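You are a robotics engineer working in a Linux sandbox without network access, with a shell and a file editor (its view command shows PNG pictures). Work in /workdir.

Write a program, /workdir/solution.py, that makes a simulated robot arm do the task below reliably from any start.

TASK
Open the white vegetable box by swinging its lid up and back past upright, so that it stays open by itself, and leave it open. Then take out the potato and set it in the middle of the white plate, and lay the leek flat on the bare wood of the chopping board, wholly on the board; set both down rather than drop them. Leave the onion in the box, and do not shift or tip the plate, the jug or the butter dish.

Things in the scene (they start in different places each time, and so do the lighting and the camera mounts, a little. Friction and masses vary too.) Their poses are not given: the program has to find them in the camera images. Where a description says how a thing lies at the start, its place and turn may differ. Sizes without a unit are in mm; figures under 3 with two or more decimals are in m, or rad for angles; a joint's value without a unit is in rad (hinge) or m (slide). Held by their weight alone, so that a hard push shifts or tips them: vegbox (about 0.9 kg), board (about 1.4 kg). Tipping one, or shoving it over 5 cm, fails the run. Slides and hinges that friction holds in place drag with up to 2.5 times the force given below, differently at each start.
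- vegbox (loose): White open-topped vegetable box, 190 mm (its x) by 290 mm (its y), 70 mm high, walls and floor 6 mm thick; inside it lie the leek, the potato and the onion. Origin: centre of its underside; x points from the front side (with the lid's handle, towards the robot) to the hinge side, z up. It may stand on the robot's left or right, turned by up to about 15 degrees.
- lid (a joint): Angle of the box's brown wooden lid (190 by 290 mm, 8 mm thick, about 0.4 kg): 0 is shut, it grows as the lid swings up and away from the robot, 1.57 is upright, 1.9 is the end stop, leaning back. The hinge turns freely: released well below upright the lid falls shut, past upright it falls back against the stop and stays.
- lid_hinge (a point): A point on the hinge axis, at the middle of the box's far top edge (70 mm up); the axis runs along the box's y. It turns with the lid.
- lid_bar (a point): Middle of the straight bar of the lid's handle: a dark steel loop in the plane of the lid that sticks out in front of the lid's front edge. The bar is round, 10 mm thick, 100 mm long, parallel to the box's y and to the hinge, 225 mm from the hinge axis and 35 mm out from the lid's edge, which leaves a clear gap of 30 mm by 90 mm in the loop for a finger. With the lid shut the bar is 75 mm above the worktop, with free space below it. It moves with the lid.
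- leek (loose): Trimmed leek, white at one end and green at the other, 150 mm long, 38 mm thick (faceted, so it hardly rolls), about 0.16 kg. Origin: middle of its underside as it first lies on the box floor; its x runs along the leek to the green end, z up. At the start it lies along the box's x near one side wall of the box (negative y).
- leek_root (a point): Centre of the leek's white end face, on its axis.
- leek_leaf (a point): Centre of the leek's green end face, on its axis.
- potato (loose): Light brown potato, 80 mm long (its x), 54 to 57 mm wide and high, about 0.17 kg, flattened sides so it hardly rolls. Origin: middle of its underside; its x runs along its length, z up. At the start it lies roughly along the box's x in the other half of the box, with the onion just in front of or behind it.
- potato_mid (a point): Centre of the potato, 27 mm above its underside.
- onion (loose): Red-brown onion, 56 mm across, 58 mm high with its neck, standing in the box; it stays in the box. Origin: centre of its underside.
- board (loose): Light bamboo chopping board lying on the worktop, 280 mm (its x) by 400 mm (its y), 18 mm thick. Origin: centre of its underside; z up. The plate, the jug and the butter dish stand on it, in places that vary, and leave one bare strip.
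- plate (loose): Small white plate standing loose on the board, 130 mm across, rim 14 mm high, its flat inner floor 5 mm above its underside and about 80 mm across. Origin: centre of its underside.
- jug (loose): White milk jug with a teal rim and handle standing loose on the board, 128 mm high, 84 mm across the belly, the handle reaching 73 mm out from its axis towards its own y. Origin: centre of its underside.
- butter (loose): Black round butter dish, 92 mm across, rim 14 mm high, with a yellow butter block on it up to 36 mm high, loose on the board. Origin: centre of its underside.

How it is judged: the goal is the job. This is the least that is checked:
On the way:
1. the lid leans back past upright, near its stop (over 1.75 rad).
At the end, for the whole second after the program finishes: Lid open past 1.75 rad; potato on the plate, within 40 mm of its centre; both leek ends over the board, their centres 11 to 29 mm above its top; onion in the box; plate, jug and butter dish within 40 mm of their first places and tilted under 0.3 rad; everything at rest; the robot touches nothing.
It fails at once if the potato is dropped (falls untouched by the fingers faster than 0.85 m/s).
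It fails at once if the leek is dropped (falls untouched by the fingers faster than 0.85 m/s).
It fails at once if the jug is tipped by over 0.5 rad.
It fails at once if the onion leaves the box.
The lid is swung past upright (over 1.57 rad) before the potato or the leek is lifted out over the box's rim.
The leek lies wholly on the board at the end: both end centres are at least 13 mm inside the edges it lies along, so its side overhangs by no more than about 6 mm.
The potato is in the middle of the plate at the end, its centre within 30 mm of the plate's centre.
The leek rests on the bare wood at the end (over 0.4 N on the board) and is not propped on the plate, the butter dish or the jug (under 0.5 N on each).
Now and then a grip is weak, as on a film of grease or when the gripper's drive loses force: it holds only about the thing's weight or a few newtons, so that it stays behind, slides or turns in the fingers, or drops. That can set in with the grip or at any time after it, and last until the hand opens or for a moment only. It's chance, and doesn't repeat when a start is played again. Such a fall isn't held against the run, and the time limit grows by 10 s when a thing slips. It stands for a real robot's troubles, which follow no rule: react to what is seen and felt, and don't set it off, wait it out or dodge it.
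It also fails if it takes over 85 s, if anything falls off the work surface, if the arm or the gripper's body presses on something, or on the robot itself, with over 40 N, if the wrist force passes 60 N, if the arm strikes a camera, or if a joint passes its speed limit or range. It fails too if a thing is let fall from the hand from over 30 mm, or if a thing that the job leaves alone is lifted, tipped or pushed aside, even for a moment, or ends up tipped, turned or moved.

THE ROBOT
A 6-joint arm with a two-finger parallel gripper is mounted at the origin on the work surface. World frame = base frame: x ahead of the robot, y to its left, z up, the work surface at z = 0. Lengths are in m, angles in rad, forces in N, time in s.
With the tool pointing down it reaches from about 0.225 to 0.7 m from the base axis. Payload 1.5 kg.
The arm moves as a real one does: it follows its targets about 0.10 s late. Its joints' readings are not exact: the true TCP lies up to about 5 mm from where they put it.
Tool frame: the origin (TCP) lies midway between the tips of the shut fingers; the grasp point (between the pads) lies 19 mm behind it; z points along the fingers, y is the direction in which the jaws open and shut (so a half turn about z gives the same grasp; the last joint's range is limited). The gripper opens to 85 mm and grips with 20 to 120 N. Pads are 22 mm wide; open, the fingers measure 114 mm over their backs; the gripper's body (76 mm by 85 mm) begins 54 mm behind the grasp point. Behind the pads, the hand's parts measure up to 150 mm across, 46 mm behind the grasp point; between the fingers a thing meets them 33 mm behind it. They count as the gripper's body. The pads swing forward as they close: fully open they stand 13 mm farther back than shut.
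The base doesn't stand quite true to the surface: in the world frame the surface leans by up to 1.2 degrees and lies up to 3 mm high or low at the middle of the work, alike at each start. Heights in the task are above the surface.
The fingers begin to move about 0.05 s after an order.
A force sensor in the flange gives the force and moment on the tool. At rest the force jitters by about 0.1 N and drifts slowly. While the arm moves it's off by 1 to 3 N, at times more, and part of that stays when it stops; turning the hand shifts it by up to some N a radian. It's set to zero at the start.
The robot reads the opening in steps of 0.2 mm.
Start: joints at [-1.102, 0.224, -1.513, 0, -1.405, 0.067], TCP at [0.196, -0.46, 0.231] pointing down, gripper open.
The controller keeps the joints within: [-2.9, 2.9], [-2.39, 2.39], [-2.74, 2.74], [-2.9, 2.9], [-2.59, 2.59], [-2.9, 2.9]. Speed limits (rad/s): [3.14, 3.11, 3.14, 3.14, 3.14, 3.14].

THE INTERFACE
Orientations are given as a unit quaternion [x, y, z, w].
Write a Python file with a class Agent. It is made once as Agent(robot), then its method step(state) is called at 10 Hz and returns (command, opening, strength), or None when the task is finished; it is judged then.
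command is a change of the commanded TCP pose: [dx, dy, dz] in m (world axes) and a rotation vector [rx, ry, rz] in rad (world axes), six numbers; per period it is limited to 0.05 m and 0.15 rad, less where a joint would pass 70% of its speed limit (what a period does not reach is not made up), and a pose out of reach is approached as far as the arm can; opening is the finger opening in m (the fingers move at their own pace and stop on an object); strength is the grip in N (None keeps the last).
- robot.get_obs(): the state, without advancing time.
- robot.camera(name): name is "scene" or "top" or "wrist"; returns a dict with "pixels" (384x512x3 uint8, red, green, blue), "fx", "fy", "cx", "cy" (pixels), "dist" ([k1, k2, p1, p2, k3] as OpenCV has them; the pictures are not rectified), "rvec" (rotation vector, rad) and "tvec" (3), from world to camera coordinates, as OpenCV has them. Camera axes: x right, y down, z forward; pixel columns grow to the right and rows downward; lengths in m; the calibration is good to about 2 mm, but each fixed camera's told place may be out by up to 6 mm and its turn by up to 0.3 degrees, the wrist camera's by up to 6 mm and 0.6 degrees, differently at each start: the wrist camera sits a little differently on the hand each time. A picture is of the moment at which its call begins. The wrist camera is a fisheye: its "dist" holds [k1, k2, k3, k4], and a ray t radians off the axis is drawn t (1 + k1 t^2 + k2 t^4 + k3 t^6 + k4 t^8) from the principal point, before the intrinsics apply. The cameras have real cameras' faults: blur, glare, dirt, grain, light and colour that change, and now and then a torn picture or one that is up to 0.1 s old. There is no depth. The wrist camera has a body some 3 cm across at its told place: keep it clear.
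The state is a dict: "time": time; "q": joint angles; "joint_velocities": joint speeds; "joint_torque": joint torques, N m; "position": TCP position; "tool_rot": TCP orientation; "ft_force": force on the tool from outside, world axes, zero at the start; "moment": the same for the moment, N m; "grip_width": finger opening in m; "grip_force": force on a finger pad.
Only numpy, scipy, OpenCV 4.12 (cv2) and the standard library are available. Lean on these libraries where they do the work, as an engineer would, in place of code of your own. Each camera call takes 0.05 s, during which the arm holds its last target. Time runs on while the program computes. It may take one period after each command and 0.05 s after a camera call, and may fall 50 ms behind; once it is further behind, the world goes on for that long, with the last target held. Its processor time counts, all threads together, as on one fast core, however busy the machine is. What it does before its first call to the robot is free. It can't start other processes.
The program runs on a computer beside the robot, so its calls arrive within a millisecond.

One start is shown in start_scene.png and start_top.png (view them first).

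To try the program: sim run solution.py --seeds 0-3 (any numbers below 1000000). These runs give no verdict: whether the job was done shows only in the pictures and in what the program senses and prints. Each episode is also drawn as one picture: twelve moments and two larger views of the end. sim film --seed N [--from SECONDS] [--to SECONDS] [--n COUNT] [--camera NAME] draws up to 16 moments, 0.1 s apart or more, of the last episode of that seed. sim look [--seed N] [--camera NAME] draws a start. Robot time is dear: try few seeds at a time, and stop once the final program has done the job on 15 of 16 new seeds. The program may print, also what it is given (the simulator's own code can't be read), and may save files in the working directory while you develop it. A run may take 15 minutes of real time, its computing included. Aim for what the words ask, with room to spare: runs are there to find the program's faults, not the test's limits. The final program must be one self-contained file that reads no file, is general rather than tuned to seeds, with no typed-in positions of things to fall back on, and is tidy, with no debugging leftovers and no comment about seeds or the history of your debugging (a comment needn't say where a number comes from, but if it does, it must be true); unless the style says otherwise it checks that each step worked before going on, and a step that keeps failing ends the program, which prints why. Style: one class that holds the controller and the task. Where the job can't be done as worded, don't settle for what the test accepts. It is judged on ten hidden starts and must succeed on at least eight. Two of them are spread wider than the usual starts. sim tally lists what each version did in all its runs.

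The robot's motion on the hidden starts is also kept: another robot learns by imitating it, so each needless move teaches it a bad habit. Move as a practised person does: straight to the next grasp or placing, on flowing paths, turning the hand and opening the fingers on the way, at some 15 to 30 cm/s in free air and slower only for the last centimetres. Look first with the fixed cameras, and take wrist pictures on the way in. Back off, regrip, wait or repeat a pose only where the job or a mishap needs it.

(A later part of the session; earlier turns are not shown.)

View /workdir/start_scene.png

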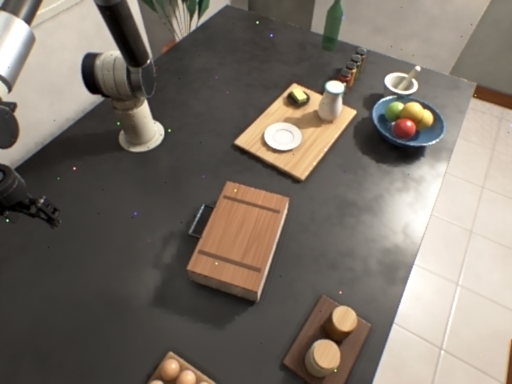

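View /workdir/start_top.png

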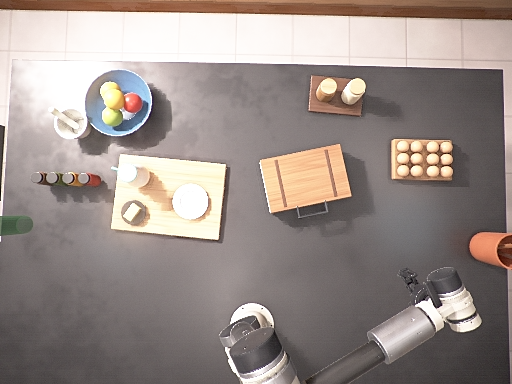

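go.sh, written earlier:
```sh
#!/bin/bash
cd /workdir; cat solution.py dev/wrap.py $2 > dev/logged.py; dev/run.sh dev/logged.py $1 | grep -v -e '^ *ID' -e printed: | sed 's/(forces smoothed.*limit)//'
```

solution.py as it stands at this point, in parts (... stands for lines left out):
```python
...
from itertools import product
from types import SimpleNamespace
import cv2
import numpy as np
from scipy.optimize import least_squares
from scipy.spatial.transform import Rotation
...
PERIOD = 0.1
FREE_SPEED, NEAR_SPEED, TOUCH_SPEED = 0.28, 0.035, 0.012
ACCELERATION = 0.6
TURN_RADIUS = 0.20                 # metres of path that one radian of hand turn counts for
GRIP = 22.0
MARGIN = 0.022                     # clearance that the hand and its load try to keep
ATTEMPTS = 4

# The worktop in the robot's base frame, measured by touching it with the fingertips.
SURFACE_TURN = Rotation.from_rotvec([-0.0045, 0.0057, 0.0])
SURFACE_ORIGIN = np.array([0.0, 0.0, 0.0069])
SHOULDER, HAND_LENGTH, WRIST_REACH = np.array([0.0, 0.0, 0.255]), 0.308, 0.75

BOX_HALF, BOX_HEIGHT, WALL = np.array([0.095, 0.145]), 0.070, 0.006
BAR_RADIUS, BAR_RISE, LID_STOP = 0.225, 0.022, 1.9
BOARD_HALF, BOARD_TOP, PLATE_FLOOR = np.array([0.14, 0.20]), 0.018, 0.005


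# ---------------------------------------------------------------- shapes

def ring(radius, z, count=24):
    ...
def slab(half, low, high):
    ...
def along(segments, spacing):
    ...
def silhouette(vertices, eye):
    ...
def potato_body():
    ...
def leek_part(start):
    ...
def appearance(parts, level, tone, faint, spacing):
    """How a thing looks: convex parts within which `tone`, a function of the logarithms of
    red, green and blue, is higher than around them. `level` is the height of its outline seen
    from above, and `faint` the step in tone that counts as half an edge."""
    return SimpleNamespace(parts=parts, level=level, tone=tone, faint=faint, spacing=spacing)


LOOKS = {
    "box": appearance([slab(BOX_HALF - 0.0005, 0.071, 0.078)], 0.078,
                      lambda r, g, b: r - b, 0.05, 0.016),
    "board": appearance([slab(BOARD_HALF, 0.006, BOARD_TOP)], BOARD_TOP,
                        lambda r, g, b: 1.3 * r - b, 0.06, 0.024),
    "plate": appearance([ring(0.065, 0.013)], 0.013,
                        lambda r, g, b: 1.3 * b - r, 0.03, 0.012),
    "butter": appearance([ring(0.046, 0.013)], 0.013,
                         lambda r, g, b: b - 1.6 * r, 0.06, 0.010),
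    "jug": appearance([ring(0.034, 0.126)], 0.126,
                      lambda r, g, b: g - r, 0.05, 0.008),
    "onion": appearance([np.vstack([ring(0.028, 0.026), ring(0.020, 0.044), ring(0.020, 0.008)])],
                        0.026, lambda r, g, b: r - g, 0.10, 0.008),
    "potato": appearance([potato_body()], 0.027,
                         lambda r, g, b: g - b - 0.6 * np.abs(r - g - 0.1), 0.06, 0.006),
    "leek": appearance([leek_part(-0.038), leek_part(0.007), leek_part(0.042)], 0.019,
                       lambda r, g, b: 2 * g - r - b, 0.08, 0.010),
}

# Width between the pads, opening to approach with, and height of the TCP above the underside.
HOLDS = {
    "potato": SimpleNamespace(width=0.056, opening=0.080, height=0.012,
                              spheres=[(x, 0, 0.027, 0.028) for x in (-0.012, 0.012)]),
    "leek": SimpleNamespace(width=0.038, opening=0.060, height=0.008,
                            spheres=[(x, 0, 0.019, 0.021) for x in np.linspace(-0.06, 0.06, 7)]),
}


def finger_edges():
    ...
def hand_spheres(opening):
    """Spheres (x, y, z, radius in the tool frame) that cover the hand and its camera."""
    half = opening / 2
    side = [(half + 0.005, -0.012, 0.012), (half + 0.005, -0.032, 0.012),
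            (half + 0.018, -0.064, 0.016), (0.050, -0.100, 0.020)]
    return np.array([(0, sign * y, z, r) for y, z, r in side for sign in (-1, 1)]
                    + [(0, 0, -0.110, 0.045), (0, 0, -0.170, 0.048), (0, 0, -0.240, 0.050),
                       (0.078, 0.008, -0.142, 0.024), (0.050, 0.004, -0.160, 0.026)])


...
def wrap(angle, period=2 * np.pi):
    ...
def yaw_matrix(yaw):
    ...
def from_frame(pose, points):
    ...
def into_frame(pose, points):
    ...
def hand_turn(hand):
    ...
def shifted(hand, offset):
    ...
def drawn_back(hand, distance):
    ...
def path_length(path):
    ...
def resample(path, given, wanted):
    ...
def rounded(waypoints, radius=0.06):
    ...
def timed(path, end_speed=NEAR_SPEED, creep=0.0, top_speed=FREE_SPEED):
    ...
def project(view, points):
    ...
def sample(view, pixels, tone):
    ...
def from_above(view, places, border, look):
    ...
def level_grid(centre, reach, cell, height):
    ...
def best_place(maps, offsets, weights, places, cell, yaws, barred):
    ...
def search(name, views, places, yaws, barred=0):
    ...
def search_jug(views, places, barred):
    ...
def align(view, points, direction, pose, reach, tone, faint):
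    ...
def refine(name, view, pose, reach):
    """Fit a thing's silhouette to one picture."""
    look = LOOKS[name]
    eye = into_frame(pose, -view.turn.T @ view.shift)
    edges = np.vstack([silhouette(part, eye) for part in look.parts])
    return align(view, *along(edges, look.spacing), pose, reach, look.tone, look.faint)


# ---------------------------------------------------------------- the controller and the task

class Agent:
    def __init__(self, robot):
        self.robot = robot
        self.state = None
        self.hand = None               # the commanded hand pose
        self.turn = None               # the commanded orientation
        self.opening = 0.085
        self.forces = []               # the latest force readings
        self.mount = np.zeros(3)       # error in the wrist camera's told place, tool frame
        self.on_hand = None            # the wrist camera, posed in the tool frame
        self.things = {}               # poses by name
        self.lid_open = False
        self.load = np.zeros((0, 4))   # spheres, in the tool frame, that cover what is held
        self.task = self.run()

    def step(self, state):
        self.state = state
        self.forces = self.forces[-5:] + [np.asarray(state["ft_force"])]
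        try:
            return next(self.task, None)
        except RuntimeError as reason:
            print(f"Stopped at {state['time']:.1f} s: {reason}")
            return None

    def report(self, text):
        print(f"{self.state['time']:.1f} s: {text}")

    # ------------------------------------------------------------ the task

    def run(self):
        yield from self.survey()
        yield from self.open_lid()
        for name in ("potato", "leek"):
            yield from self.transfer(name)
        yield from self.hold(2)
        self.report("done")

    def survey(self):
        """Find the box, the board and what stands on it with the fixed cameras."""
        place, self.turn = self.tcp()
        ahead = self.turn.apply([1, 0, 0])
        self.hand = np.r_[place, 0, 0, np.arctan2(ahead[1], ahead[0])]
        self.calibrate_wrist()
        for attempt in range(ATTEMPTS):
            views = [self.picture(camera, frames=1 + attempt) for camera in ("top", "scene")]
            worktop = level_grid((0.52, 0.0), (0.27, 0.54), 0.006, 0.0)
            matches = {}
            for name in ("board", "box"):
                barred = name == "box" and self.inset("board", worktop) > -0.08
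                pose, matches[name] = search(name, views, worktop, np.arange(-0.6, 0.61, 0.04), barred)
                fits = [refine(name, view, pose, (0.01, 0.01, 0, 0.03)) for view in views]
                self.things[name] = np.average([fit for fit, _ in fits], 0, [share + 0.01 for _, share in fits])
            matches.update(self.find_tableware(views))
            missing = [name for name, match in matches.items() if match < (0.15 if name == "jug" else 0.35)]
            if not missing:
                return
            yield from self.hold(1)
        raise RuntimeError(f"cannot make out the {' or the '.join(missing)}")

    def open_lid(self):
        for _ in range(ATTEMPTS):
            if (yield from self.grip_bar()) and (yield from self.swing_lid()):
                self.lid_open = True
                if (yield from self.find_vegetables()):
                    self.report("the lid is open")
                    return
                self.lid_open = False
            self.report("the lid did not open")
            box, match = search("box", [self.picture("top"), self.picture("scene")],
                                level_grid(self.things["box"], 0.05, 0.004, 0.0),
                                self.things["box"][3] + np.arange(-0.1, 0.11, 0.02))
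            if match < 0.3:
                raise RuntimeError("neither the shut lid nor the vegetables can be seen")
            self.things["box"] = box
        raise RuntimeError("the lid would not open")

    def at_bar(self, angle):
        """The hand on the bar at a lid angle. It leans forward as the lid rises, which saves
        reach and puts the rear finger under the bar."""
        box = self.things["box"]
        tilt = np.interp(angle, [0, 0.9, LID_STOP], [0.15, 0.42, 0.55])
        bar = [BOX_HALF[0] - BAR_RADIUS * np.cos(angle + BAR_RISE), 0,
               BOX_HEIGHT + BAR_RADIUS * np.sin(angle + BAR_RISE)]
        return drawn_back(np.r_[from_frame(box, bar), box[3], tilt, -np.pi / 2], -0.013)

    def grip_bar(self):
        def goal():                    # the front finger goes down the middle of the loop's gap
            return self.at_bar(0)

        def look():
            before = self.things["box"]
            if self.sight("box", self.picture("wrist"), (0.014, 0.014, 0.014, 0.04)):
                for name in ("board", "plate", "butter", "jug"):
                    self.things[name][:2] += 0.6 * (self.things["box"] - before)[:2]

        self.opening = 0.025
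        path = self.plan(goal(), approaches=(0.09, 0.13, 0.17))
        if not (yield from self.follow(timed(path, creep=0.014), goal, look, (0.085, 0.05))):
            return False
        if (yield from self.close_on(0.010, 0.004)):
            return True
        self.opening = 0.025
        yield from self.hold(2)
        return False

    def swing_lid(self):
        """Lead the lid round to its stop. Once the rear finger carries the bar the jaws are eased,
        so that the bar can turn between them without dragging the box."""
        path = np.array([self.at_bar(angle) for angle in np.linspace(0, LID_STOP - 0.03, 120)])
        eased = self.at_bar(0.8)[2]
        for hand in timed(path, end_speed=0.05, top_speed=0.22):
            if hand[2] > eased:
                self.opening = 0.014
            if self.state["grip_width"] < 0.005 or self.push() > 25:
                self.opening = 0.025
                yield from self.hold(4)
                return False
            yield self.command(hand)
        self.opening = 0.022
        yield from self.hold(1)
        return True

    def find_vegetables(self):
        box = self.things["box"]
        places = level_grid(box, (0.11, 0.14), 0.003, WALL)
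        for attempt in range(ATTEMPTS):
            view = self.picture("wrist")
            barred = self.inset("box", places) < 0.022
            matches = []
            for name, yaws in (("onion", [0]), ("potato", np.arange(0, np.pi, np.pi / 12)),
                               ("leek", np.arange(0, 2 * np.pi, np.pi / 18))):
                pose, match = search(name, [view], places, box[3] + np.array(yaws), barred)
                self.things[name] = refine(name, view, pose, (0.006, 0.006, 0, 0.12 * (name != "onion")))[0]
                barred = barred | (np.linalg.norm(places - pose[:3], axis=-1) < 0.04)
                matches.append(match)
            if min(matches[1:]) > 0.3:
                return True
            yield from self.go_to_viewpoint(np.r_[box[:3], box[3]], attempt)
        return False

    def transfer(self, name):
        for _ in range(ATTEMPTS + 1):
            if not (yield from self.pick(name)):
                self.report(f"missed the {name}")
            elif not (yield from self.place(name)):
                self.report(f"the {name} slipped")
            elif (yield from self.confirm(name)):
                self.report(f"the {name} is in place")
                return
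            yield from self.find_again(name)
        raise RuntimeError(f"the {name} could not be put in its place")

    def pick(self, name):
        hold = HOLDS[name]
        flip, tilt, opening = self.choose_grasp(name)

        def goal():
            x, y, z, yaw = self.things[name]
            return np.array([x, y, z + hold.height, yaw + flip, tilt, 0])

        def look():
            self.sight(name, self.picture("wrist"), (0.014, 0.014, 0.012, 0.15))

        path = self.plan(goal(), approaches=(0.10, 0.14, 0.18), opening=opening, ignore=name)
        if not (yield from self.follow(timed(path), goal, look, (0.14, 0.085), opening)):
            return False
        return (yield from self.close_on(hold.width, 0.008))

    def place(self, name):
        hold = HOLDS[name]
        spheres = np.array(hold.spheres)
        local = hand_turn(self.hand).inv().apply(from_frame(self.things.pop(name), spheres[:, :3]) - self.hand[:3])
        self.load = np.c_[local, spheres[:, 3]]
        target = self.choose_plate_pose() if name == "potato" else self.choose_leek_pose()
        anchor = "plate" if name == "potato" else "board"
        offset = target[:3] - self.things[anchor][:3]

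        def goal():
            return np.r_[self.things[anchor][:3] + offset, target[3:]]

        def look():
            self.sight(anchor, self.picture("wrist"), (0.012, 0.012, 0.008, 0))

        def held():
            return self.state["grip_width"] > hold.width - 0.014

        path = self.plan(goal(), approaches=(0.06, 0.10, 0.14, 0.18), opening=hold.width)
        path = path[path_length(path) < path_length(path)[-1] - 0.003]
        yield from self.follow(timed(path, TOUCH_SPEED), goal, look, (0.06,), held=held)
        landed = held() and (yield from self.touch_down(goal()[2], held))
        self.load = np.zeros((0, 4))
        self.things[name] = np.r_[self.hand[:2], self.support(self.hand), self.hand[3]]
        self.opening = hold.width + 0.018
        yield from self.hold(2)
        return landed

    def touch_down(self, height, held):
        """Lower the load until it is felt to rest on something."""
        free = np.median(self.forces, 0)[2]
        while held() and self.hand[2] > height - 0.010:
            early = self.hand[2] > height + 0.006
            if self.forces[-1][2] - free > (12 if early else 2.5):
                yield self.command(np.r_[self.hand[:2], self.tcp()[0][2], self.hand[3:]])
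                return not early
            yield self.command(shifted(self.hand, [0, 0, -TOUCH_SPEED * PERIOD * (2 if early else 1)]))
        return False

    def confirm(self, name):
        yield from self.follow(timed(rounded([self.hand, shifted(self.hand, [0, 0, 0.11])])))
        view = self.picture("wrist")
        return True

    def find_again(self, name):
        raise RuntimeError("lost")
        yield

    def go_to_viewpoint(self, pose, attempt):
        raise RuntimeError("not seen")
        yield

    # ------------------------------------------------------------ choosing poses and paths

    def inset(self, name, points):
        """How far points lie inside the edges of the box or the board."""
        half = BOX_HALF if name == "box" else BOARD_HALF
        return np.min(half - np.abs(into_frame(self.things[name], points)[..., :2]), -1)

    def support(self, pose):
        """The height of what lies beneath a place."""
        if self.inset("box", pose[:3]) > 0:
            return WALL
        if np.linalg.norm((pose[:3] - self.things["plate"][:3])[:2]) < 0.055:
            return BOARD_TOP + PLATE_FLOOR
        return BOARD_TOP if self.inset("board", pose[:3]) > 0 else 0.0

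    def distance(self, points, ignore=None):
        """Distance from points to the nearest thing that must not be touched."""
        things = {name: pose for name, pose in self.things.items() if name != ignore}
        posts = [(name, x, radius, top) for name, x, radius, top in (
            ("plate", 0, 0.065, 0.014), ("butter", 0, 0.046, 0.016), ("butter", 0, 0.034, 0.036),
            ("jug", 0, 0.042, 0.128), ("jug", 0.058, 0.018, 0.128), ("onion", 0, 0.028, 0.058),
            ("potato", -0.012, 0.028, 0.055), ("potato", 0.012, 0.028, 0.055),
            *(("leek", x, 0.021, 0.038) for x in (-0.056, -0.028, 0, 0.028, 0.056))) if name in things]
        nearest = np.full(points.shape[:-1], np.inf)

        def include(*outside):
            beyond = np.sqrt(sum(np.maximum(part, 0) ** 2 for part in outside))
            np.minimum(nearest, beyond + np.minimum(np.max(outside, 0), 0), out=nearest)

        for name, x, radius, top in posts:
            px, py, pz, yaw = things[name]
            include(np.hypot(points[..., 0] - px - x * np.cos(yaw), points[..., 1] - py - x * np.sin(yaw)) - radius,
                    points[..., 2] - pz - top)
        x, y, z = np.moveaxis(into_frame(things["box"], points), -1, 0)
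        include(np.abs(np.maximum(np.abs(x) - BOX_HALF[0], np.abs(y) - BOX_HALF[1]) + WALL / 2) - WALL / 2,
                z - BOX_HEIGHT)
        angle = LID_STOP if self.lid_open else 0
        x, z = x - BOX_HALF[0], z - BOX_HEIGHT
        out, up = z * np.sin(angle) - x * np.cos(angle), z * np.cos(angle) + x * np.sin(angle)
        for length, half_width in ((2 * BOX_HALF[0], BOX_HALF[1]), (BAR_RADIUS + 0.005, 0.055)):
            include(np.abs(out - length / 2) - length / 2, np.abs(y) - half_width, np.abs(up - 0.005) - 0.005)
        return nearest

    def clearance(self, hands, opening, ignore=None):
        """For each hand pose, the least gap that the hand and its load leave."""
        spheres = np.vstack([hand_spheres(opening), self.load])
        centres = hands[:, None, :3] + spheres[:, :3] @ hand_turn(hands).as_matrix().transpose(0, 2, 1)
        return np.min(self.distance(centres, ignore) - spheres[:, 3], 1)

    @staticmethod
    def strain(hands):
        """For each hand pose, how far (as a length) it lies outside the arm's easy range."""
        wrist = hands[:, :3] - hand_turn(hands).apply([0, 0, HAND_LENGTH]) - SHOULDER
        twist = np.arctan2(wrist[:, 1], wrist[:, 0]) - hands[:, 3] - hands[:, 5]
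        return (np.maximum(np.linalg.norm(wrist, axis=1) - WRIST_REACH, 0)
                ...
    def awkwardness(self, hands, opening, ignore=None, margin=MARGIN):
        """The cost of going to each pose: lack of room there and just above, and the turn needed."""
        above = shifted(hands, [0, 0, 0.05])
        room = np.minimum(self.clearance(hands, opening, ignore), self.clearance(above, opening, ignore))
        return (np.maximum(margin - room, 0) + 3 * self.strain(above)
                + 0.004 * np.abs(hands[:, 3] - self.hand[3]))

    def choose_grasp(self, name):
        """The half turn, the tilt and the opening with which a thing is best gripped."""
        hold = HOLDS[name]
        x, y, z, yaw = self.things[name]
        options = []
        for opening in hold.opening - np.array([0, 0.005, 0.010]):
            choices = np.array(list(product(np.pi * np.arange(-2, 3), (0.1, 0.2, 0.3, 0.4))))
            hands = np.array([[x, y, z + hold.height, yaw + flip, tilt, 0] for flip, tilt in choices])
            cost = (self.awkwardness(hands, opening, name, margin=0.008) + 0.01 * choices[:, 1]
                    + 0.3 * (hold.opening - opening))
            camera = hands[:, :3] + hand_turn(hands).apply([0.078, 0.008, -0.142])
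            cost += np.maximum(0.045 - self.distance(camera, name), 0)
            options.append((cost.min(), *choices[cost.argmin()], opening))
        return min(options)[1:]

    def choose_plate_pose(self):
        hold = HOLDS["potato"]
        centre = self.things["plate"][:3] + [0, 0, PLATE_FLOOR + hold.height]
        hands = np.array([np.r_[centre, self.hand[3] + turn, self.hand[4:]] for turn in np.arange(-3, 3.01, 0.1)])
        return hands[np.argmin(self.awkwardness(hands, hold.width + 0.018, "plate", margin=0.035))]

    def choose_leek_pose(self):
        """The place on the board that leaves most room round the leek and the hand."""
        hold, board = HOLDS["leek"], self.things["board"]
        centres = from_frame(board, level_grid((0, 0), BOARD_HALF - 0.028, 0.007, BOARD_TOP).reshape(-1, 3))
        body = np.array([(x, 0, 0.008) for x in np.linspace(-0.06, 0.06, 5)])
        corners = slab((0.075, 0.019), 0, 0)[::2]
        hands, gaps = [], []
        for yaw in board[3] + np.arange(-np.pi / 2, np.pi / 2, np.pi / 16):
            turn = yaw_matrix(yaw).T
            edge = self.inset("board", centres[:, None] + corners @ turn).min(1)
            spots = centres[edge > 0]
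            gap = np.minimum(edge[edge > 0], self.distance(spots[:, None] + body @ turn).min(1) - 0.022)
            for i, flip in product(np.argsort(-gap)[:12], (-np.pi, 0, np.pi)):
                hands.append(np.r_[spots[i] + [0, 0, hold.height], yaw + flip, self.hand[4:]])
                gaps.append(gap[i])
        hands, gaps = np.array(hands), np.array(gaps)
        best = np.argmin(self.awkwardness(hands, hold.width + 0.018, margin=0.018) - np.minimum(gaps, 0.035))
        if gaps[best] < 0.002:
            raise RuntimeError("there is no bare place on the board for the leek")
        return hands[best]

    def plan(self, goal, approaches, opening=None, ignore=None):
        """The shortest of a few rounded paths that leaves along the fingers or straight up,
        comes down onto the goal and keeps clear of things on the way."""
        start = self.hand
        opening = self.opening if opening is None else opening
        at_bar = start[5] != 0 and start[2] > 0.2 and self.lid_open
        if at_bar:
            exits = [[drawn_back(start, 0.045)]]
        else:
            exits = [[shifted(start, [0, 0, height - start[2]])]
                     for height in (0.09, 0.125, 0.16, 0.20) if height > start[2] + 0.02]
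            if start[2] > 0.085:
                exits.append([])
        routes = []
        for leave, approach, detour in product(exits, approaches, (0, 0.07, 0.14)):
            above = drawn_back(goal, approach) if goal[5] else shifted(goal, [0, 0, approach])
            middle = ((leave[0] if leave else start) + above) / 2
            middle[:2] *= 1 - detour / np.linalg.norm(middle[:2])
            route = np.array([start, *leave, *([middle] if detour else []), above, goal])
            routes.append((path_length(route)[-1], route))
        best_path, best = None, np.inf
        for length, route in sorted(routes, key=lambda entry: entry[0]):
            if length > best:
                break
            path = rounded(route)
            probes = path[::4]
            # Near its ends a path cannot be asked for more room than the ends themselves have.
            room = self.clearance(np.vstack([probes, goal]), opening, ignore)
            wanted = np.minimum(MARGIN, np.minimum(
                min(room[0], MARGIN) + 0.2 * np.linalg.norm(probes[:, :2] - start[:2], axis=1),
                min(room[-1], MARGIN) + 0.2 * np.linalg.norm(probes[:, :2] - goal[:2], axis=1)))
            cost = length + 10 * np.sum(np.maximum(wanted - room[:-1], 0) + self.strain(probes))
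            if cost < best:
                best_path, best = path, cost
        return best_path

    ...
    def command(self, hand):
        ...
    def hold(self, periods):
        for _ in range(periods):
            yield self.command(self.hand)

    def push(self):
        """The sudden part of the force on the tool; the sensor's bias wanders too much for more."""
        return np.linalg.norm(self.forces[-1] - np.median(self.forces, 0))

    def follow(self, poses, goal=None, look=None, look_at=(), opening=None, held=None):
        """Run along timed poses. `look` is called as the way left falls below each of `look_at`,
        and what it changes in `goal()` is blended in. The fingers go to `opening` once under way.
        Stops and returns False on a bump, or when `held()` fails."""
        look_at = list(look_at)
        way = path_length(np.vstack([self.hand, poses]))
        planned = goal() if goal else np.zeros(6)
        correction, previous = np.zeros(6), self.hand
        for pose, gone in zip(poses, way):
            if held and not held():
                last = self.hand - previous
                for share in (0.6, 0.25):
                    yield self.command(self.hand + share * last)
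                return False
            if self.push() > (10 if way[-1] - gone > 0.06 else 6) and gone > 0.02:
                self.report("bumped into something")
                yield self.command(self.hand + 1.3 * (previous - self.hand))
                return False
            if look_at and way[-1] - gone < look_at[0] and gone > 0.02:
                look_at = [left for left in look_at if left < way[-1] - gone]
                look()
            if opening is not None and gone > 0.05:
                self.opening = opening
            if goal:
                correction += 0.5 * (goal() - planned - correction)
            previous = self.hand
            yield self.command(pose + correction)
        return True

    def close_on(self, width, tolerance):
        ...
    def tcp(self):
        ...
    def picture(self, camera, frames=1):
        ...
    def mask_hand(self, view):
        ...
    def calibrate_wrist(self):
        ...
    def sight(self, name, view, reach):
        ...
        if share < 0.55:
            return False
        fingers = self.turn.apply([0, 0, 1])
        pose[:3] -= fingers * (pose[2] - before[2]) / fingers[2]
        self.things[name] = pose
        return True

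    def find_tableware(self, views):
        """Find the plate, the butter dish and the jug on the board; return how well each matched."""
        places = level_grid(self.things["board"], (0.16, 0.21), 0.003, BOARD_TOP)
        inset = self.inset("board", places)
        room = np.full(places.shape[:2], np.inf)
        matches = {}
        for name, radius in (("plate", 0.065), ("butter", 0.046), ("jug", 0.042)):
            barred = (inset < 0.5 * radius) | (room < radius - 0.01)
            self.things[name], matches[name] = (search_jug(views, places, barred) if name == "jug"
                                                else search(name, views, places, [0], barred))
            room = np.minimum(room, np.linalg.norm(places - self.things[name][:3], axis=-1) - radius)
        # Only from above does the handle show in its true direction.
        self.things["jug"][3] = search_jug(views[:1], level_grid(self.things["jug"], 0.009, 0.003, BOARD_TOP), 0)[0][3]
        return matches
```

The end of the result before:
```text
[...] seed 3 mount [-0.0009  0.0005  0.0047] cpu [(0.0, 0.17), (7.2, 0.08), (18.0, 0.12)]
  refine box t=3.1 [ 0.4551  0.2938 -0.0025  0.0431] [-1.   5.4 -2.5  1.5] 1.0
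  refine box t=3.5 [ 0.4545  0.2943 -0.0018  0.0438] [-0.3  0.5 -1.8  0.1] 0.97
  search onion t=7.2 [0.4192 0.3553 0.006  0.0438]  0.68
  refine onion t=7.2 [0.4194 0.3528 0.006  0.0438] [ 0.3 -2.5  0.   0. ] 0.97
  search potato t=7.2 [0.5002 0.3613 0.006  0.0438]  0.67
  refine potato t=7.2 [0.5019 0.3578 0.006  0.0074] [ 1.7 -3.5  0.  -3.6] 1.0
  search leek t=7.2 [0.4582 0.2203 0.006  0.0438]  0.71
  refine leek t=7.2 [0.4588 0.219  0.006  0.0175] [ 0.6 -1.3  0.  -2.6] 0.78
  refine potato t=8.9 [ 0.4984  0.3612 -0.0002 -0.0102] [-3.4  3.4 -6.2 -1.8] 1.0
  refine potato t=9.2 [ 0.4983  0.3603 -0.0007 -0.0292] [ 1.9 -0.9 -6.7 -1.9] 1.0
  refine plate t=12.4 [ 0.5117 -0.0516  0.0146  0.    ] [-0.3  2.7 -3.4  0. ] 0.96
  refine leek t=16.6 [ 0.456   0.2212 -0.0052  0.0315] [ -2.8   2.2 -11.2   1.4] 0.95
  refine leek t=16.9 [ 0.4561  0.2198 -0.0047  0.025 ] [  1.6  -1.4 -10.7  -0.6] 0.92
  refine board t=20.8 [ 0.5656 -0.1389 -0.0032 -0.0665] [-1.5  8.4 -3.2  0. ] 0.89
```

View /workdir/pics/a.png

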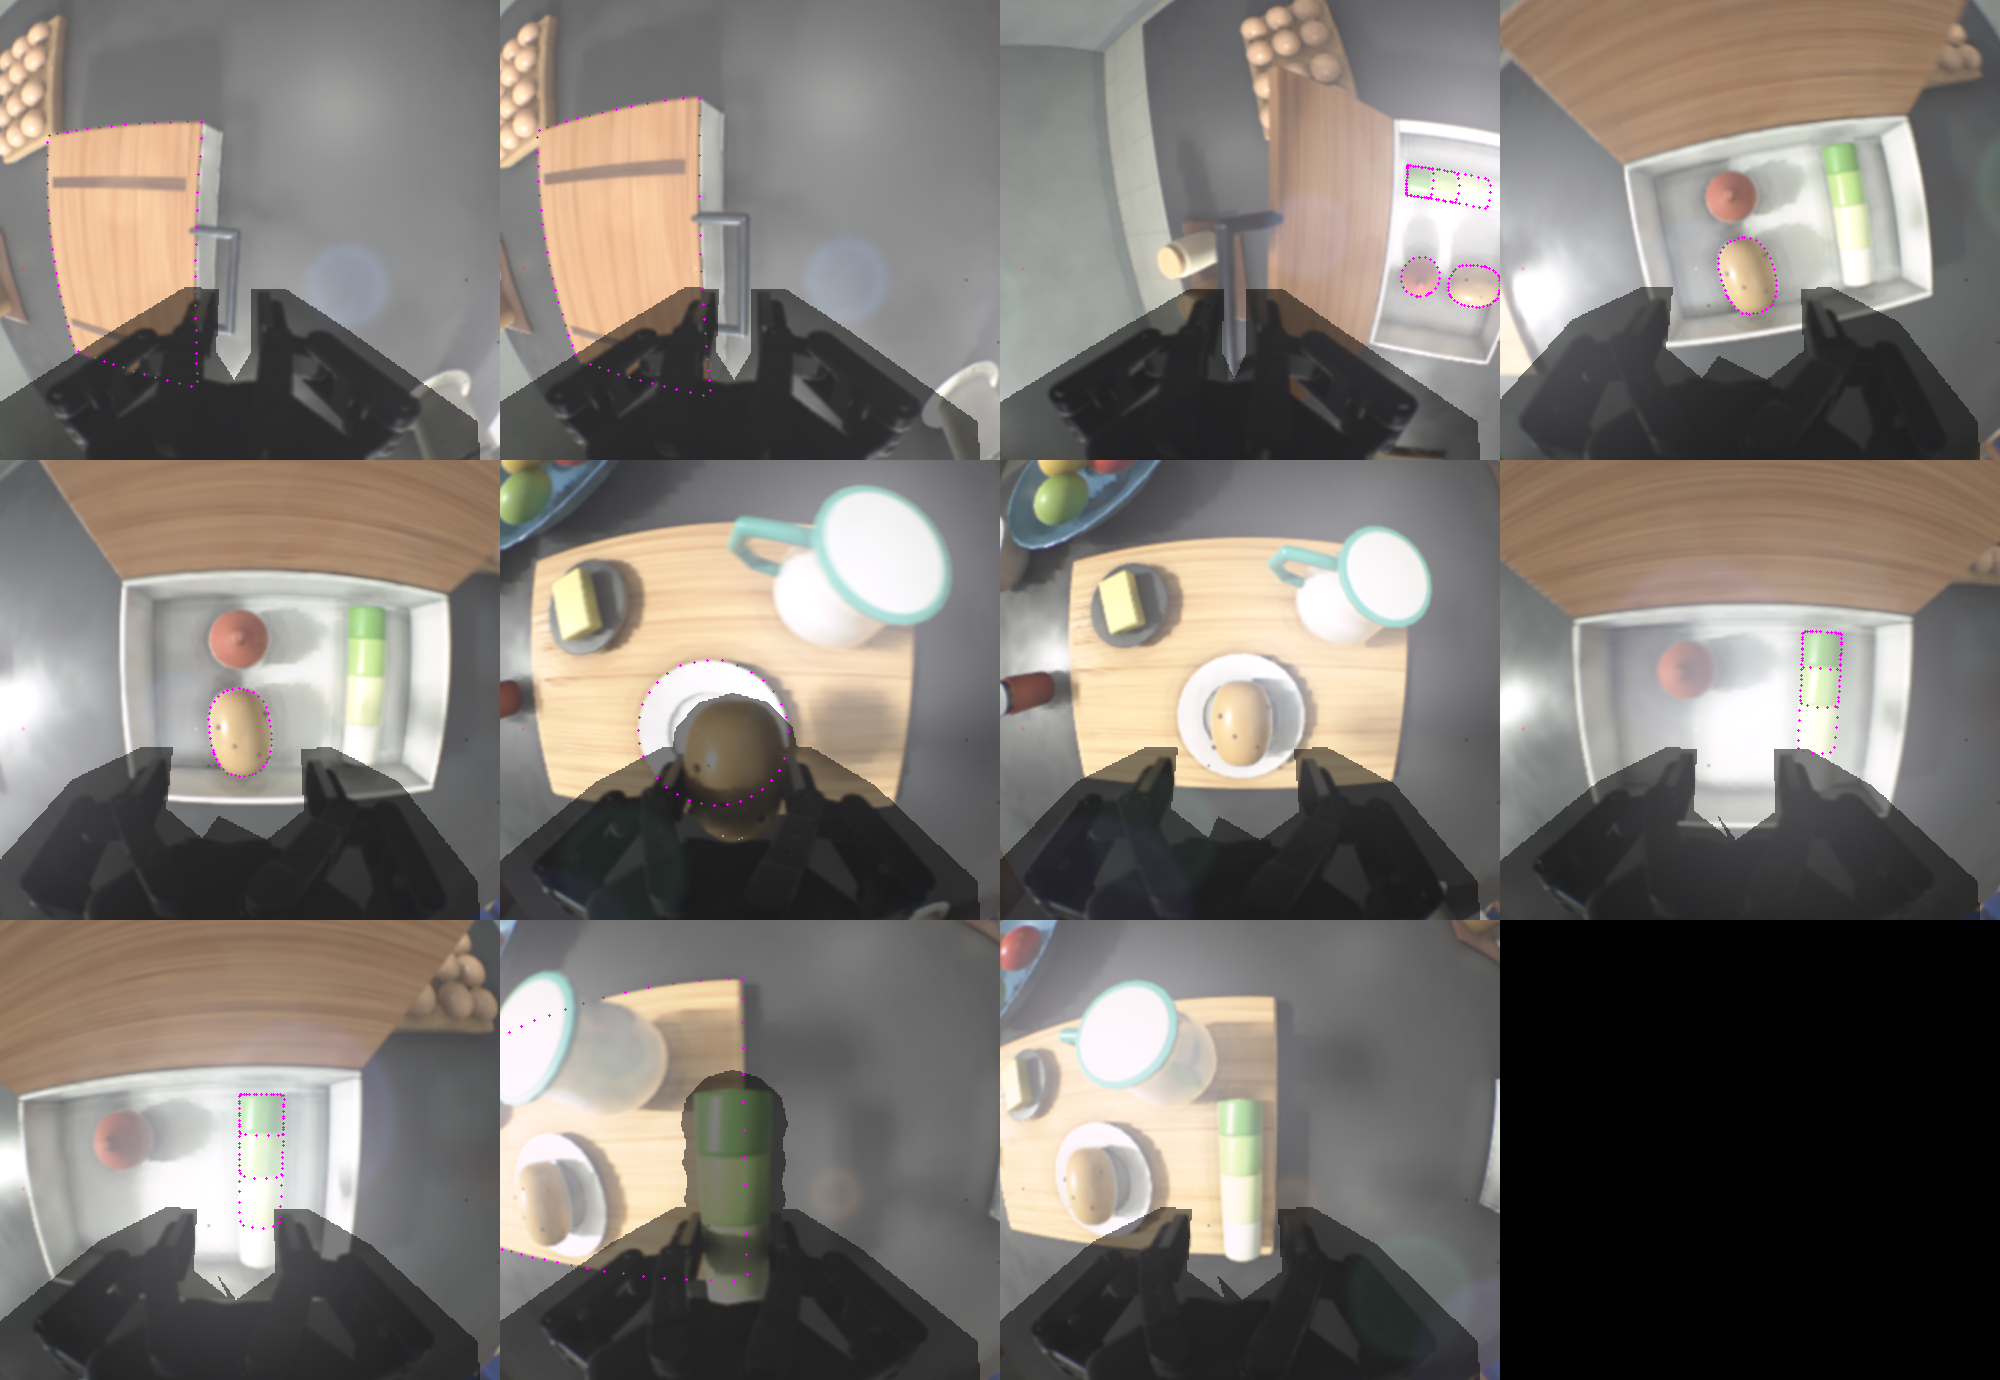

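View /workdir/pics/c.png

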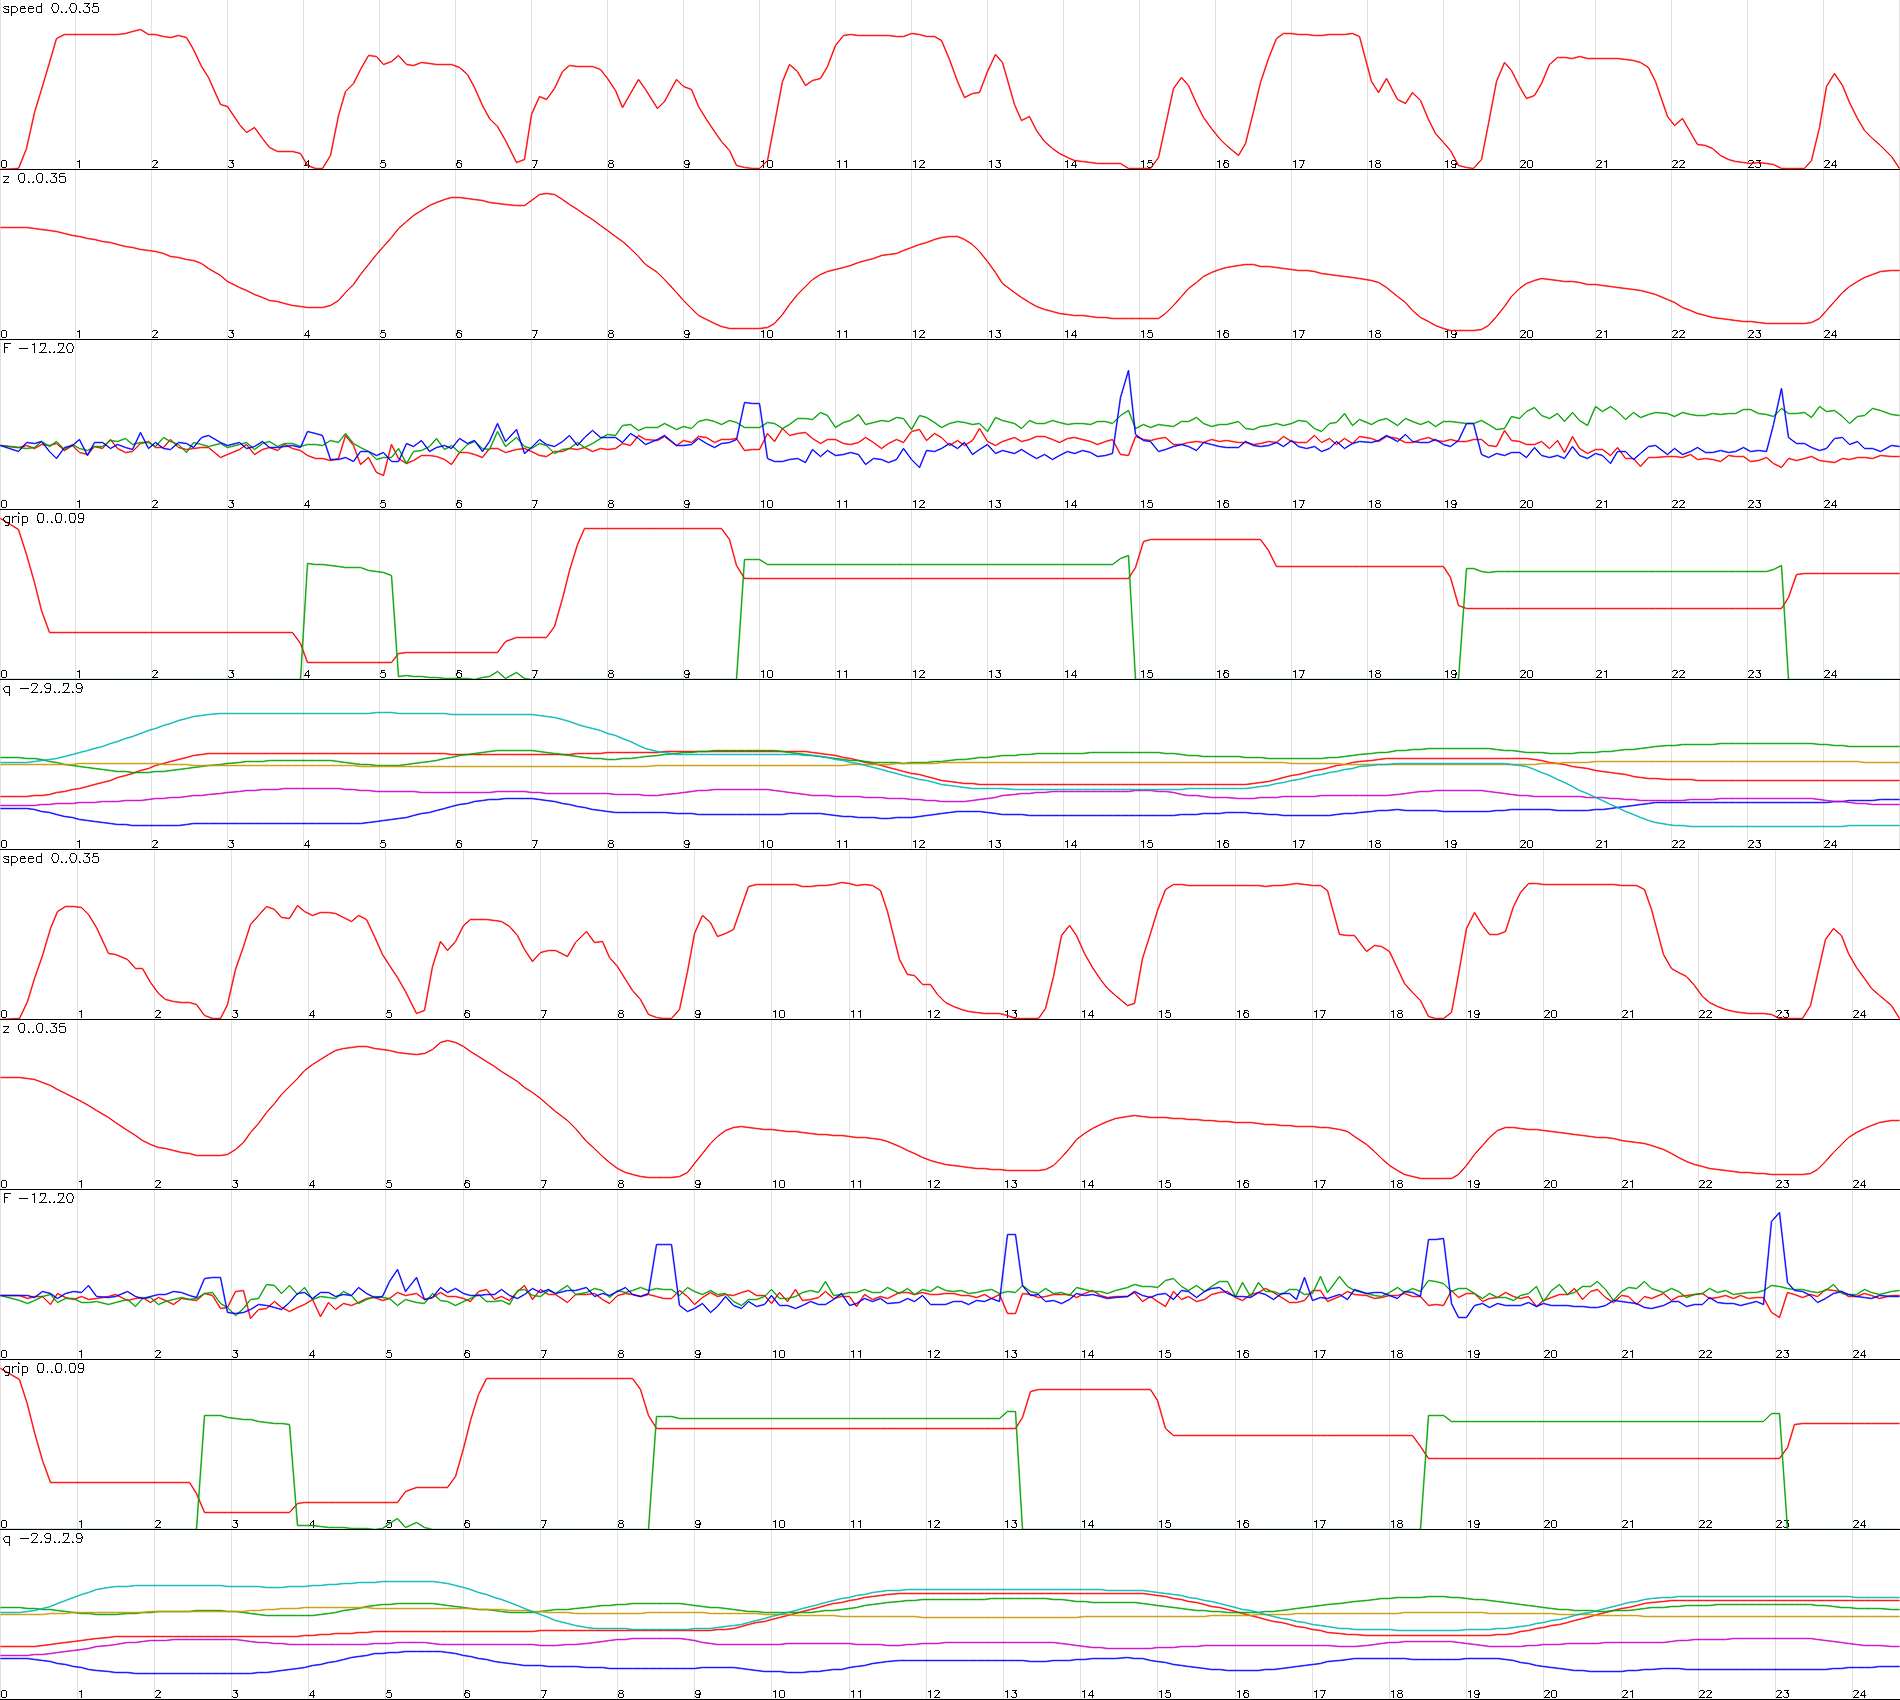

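```bash
cd /workdir; python3 - <<'E'
s=open('solution.py').read()
def rep(a,b):
    global s
    assert s.count(a)==1,a
    s=s.replace(a,b)
def block(a,b,new):
    global s
    i=s.index(a);j=s.index(b,i);s=s[:i]+new+s[j:]
block('    def find_vegetables(self):','    # ------------------------------------------------------------ choosing','''    def find_vegetables(self):
        """Look into the box. Seeing the vegetables there also shows that the lid stays open."""
        box = self.things["box"]
        places = level_grid(box, (0.11, 0.14), 0.003, WALL)
        for attempt in range(ATTEMPTS - 1):
            if attempt:
                yield from self.go_to_viewpoint(box, attempt - 1)
            view = self.picture("wrist")
            barred = self.inset("box", places) < 0.022
            found, matches = {}, {}
            for name in ("onion", "potato", "leek"):
                pose, matches[name] = search(name, [view], places, box[3] + YAWS[name], barred)
                found[name] = refine(name, view, pose, (0.006, 0.006, 0, 0.12 * (name != "onion")))[0]
                barred = barred | (np.linalg.norm(places - pose[:3], axis=-1) < 0.04)
            if min(matches.values()) > 0.3:
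                self.things.update(found)
                return True
        return False

    def transfer(self, name):
        """Bring the potato or the leek to its place, going after it again if it gets away."""
        for attempt in range(ATTEMPTS + 1):
            if not (yield from self.pick(name, must_see=attempt == 0)):
                self.report(f"missed the {name}")
                yield from self.find_again(name)
            elif not (yield from self.place(name)):
                self.report(f"the {name} slipped")
                yield from self.find_again(name)
            else:
                yield from self.confirm(name)
            if self.in_place(name):
                self.report(f"the {name} is in place")
                return
        raise RuntimeError(f"the {name} could not be put in its place")

    def pick(self, name, must_see):
        hold = HOLDS[name]
        slide, flip, tilt, opening = self.choose_grasp(name)
        sightings = []

        def goal():
            pose = self.things[name]
            return np.r_[from_frame(pose, [slide, 0, hold.height]), pose[3] + flip, tilt, 0]

        def look():
            sightings.append(self.sight(name, self.picture("wrist"), (0.014, 0.014, 0.014, 0.15)))

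        def still_there():
            return not must_see or len(sightings) < 2 or any(sightings)

        path = self.plan(goal(), (0.10, 0.14, 0.18), opening, ignore=name)
        cramped = self.clearance(goal()[None], opening, name)[0] < -0.004
        poses = timed(path, 2 * TOUCH_SPEED, 0.06) if cramped else timed(path)
        return ((yield from self.follow(poses, goal, look, (0.13, 0.085), opening, still_there))
                and (yield from self.close_on(hold.width, 0.008)))

    def place(self, name):
        """Carry what is held to its place, set it down and let go. False if it got away."""
        hold = HOLDS[name]
        picked = self.things.pop(name)
        in_hand = into_frame(self.hand, picked[:3]) * [1, 0, 1]
        yaw_in_hand = np.pi * np.round((picked[3] - self.hand[3]) / np.pi)
        spheres = np.array(hold.spheres)
        local = self.turn.inv().apply(from_frame(picked, spheres[:, :3]) - self.hand[:3])
        self.load = np.c_[local, spheres[:, 3]]
        anchor = "plate" if name == "potato" else "board"
        target = self.choose_plate_pose(in_hand) if name == "potato" else self.choose_leek_pose(in_hand)
        offset = target[:3] - self.things[anchor][:3]

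        def goal():
            return np.r_[self.things[anchor][:3] + offset, target[3:]]

        def look():
            before = self.things[anchor]
            if self.sight(anchor, self.picture("wrist"), (0.012, 0.012, 0.010, 0)):
                self.shift_board_things(self.things[anchor] - before, but=anchor)

        def held():
            return self.state["grip_width"] > hold.width - 0.014

        path = self.plan(goal(), (0.06, 0.10, 0.14, 0.18), hold.width)
        way = path_length(path)
        yield from self.follow(timed(path[way < way[-1] - 0.003], TOUCH_SPEED), goal, look, (0.06,), keep_on=held)
        landed = yield from self.touch_down(goal(), held)
        self.load = np.zeros((0, 4))
        self.things[name] = np.r_[from_frame(self.hand, in_hand)[:2], self.support(self.hand),
                                  self.hand[3] + yaw_in_hand]
        self.opening = hold.width + 0.018
        yield from self.hold(2)
        return landed

    def touch_down(self, goal, held):
        """Lower the load until it is felt to rest. A load that meets something early has turned
        or slid in the fingers, and is pressed a little to let it settle."""
        free = np.min(self.forces, 0)[2] if self.push() > 5 else np.median(self.forces, 0)[2]
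        while held() and self.hand[2] > self.support(self.hand) + 0.002:
            early = self.hand[2] > goal[2] + 0.005
            if self.forces[-1][2] - free > (14 if early else 2.5):
                yield self.command(np.r_[self.hand[:2], self.tcp()[0][2], self.hand[3:]])
                return np.linalg.norm(self.hand[:3] - goal[:3]) < 0.015
            yield self.command(shifted(self.hand, [0, 0, -TOUCH_SPEED * PERIOD * (2 if early else 1)]))
        return False

    def confirm(self, name):
        """See where a thing that was set down now lies. The leek comes last and is too long to
        be seen from close by, so the hand first lifts clear of it."""
        if name == "leek":
            yield from self.follow(timed(rounded([self.hand, shifted(self.hand, [0, 0, 0.11])]), 0.08))
        if not self.sight(name, self.picture("wrist"), (0.022, 0.010, 0.006 * (name == "leek"), 0.12)):
            yield from self.find_again(name)

    def in_place(self, name):
        pose = self.things[name]
        if name == "potato":
            return np.linalg.norm(pose[:2] - self.things["plate"][:2]) < 0.018
        edge, gap = self.leek_margins(pose[None, :3], pose[3])
        return edge[0] > 0 and gap[0] > 0

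    def find_again(self, name):
        """Rise, and look for a thing that is no longer where it was thought to be."""
        self.opening = max(self.opening, HOLDS[name].width + 0.014)
        yield from self.hold(2)
        last = self.things.pop(name)
        for attempt in range(ATTEMPTS):
            yield from self.go_to_viewpoint(last, attempt)
            view = self.picture("wrist", frames=2)
            places = level_grid(last, 0.18 + 0.06 * attempt, 0.004, 0.01)
            barred = self.distance(places + [0, 0, 0.03]) < 0.008
            pose, match = search(name, [view], places, YAWS[name], barred)
            pose[2] = self.support(pose)
            pose, share = refine(name, view, pose, (0.010, 0.010, 0, 0.15))
            if match > 0.3 and share > 0.55:
                self.things[name] = pose
                return
        raise RuntimeError(f"the {name} is nowhere to be seen")

    def go_to_viewpoint(self, pose, attempt):
        """Bring the wrist camera over a place; later attempts look from further back and aside."""
        bearing = np.arctan2(pose[1], pose[0])
        back, aside, height = ((0.03, 0, 0.17), (0.13, 0, 0.25), (0.10, 0.12, 0.25), (0.10, -0.12, 0.25))[attempt]
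        heading = bearing + np.clip(self.hand[3] - bearing, -0.6, 0.6)
        views = np.array([np.r_[from_frame(np.r_[pose[:2], 0, bearing], [-back - extra, aside, height + rise]),
                                heading, 0.1, 0] for extra in (0, 0.04, 0.08, 0.12) for rise in (0, 0.04)])
        cost = self.awkwardness(views, self.opening) + 0.05 * np.linalg.norm(views[:, :3] - views[0, :3], axis=1)
        yield from self.follow(timed(self.plan(views[cost.argmin()], (0,)), 0.08))
        yield from self.hold(2)

''')
rep('''            before = self.things["box"]
            if self.sight("box", self.picture("wrist"), (0.014, 0.014, 0.014, 0.04)):
                for name in ("board", "plate", "butter", "jug"):
                    self.things[name][:2] += 0.6 * (self.things["box"] - before)[:2]

        self.opening = 0.025
        path = self.plan(goal(), approaches=(0.09, 0.13, 0.17))
        if not (yield from self.follow(timed(path, creep=0.014), goal, look, (0.085, 0.05))):
            return False
        if (yield from self.close_on(0.010, 0.004)):
            return True
''','''            sightings.append(self.sight("box", self.picture("wrist"), (0.014, 0.014, 0.014, 0.04)))

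        def in_sight():
            return len(sightings) < 2 or any(sightings)

        self.opening = 0.025
        poses = timed(self.plan(goal(), (0.09, 0.13, 0.17)), creep=0.012)
        if ((yield from self.follow(poses, goal, look, (0.085, 0.055), keep_on=in_sight))
                and (yield from self.close_on(0.010, 0.004))):
            return True
''')
rep('''        def goal():                    # the front finger goes down the middle of the loop's gap
''','''        sightings = []

        def goal():
''')
rep('''# Width between the pads''','''# Turns worth trying for each vegetable.
YAWS = {"onion": np.zeros(1), "potato": np.arange(0, np.pi, np.pi / 12), "leek": np.arange(0, 2 * np.pi, np.pi / 18)}

# Width between the pads''')
block('    def choose_grasp(self','    def plan(self','''    def choose_grasp(self, name):
        """The place along a thing, the half turn, the tilt and the opening that grip it best."""
        hold, pose = HOLDS[name], self.things[name]
        choices = np.array(list(product(hold.slides, np.pi * np.arange(-3, 3), (0.1, 0.2, 0.3, 0.4))))
        slide, flip, tilt = choices.T
        hands = np.c_[from_frame(pose, np.outer(slide, [1, 0, 0]) + [0, 0, hold.height]),
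                      pose[3] + flip, tilt, 0 * tilt]
        camera = hands[:, :3] + hand_turn(hands).apply(CAMERA)
        common = np.maximum(0.045 - self.distance(camera, name), 0) + 0.01 * tilt + 0.3 * np.abs(slide)
        options = []
        for less in (0, 0.005, 0.010):
            cost = common + self.awkwardness(hands, hold.opening - less, name, margin=0.008) + 0.3 * less
            options.append((cost.min(), *choices[cost.argmin()], hold.opening - less))
        return min(options)[1:]

    def holding_at(self, centre, heading, in_hand):
        """The hand pose, tilted as now, that brings the held thing's underside to a place."""
        return np.r_[centre - yaw_matrix(heading) @ in_hand, heading, self.hand[4:]]

    def choose_plate_pose(self, in_hand):
        centre = self.things["plate"][:3] + [0, 0, PLATE_FLOOR]
        hands = np.array([self.holding_at(centre, self.hand[3] + turn, in_hand) for turn in np.arange(-3, 3.01, 0.1)])
        return hands[np.argmin(self.awkwardness(hands, HOLDS["potato"].width + 0.018, "plate", margin=0.03))]

    def leek_margins(self, centres, yaw):
        """How far a leek at each centre would lie inside the board's edges, and from the things on it."""
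        turn = yaw_matrix(yaw).T
        corners = slab((0.075, 0.019), 0, 0)[::2] @ turn
        axis = np.array([(x, 0, 0.008) for x in np.linspace(-0.06, 0.06, 5)]) @ turn
        return (self.inset("board", centres[:, None] + corners).min(1),
                self.distance(centres[:, None] + axis, "leek").min(1) - 0.021)

    def choose_leek_pose(self, in_hand):
        """The place on the board that leaves most room round the leek and the hand."""
        board = self.things["board"]
        centres = from_frame(board, level_grid((0, 0), BOARD_HALF - 0.028, 0.007, BOARD_TOP).reshape(-1, 3))
        hands, gaps = [], []
        for yaw in board[3] + np.arange(-np.pi / 2, np.pi / 2, np.pi / 16):
            gap = np.minimum(*self.leek_margins(centres, yaw))
            for i, flip in product(np.argsort(-gap)[:10], (-np.pi, 0, np.pi)):
                hands.append(self.holding_at(centres[i], yaw + flip, in_hand))
                gaps.append(gap[i])
        hands, gaps = np.array(hands), np.array(gaps)
        cost = self.awkwardness(hands, HOLDS["leek"].width + 0.018, margin=0.018)
        best = np.argmin(cost - np.minimum(gaps, 0.02) - 0.5 * np.minimum(gaps, 0.035))
        if gaps[best] < 0.002:
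            raise RuntimeError("there is no bare place on the board for the leek")
        return hands[best]

''')
rep('''height=0.012,
''','''height=0.012, slides=(0, -0.008, 0.008),
''')
rep('''height=0.008,
''','''height=0.008, slides=(0, -0.015, 0.015, -0.03, 0.03),
''')
rep("(0.078, 0.008, -0.142, 0.024)","(*CAMERA, 0.024)")
rep('''
BOX_HALF, BOX''','''CAMERA = (0.078, 0.008, -0.142)    # the wrist camera's place in the tool frame

BOX_HALF, BOX''')
rep('''            above = drawn_back(goal, approach) if goal[5] else shifted(goal, [0, 0, approach])
            middle = ((leave[0] if leave else start) + above) / 2
            middle[:2] *= 1 - detour / np.linalg.norm(middle[:2])
            route = np.array([start, *leave, *([middle] if detour else []), above, goal])
''','''            above = drawn_back(goal, approach) if goal[5] else shifted(goal, [0, 0, approach])
            middle = ((leave[0] if leave else start) + above) / 2
            middle[:2] *= 1 - detour / np.linalg.norm(middle[:2])
            route = np.array([start, *leave, *([middle] if detour else []), above, goal])
            route = route[np.r_[True, np.diff(path_length(route)) > 1e-4]]
''')
rep("opening=None, held=None):","opening=None, keep_on=None):")
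rep("when `held()` fails","when `keep_on()` fails")
rep("            if held and not held():","            if keep_on and not keep_on():")
rep('''    def find_tableware(self''','''    def shift_board_things(self, change, but):
        """The fixed cameras' error is much the same for the board and everything on it."""
        for name in {"board", "plate", "butter", "jug"} - {but}:
            self.things[name] = self.things[name] + change * [1, 1, 0, 0]

    def find_tableware(self''')
open('solution.py','w').write(s)
E
cat > dev/drop.py <<'E'

_Logged=Agent
class Agent(_Logged):
    """lets go once per vegetable at a random moment of the carry"""
    n=0;done=None;left=0
    def step(s,st):
        c=super().step(st)
        if s.done is None:
            s.done=set();s.rng=np.random.default_rng(int(abs(s.things['box'][0])*1e7));s.at=s.rng.uniform(.1,.95,2)
        if c is None: return c
        if len(s.load):
            key=len(s.load)>2
            if s.n==0: s.p0=s.hand[:2].copy()
            s.n+=1
            tgt=s.things['board' if key else 'plate'][:2]
            if key not in s.done and np.linalg.norm(s.hand[:2]-s.p0)>s.at[int(key)]*np.linalg.norm(tgt-s.p0)*(.85 if key else 1):
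                s.done.add(key);s.left=3;print('LET GO',round(st['time'],1),s.hand[:3].round(3))
        else: s.n=0
        if s.left:
            s.left-=1;return c[0],st['grip_width']+.004,c[2]
        return c
E
dev/go.sh 4-5 dev/drop.py
```

```text
seed 4: ran (40.29 s, 0.09 s of it while the program computed)
  peaks : {'wrist_N': 29.82, 'joint_speed': 0.34}
    5.4 s: the lid is open
    LET GO 9.9 [ 0.491 -0.091  0.115]
    10.9 s: the potato slipped
    14.4 s: bumped into something
    14.8 s: the potato slipped
    18.3 s: bumped into something
    18.7 s: the potato slipped
    25.1 s: the potato is in place
    LET GO 30.6 [ 0.497 -0.061  0.099]
    31.6 s: the leek slipped
    38.6 s: the leek is in place
    38.9 s: done
seed 5: ran (37.56 s, 0.11 s of it while the program computed)
  peaks : {'wrist_N': 14.33, 'joint_speed': 0.56}
    7.1 s: the lid is open
    LET GO 11.9 [ 0.579 -0.055  0.102]
    13.0 s: the potato slipped
    22.3 s: the potato is in place
    LET GO 26.7 [0.529 0.007 0.175]
    27.7 s: the leek slipped
    35.9 s: the leek is in place
    36.2 s: done
seed 4 drawn, picture: /workdir/pics/film_38_4.png
seed 5 drawn, picture: /workdir/pics/film_38_5.png
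2 run
```

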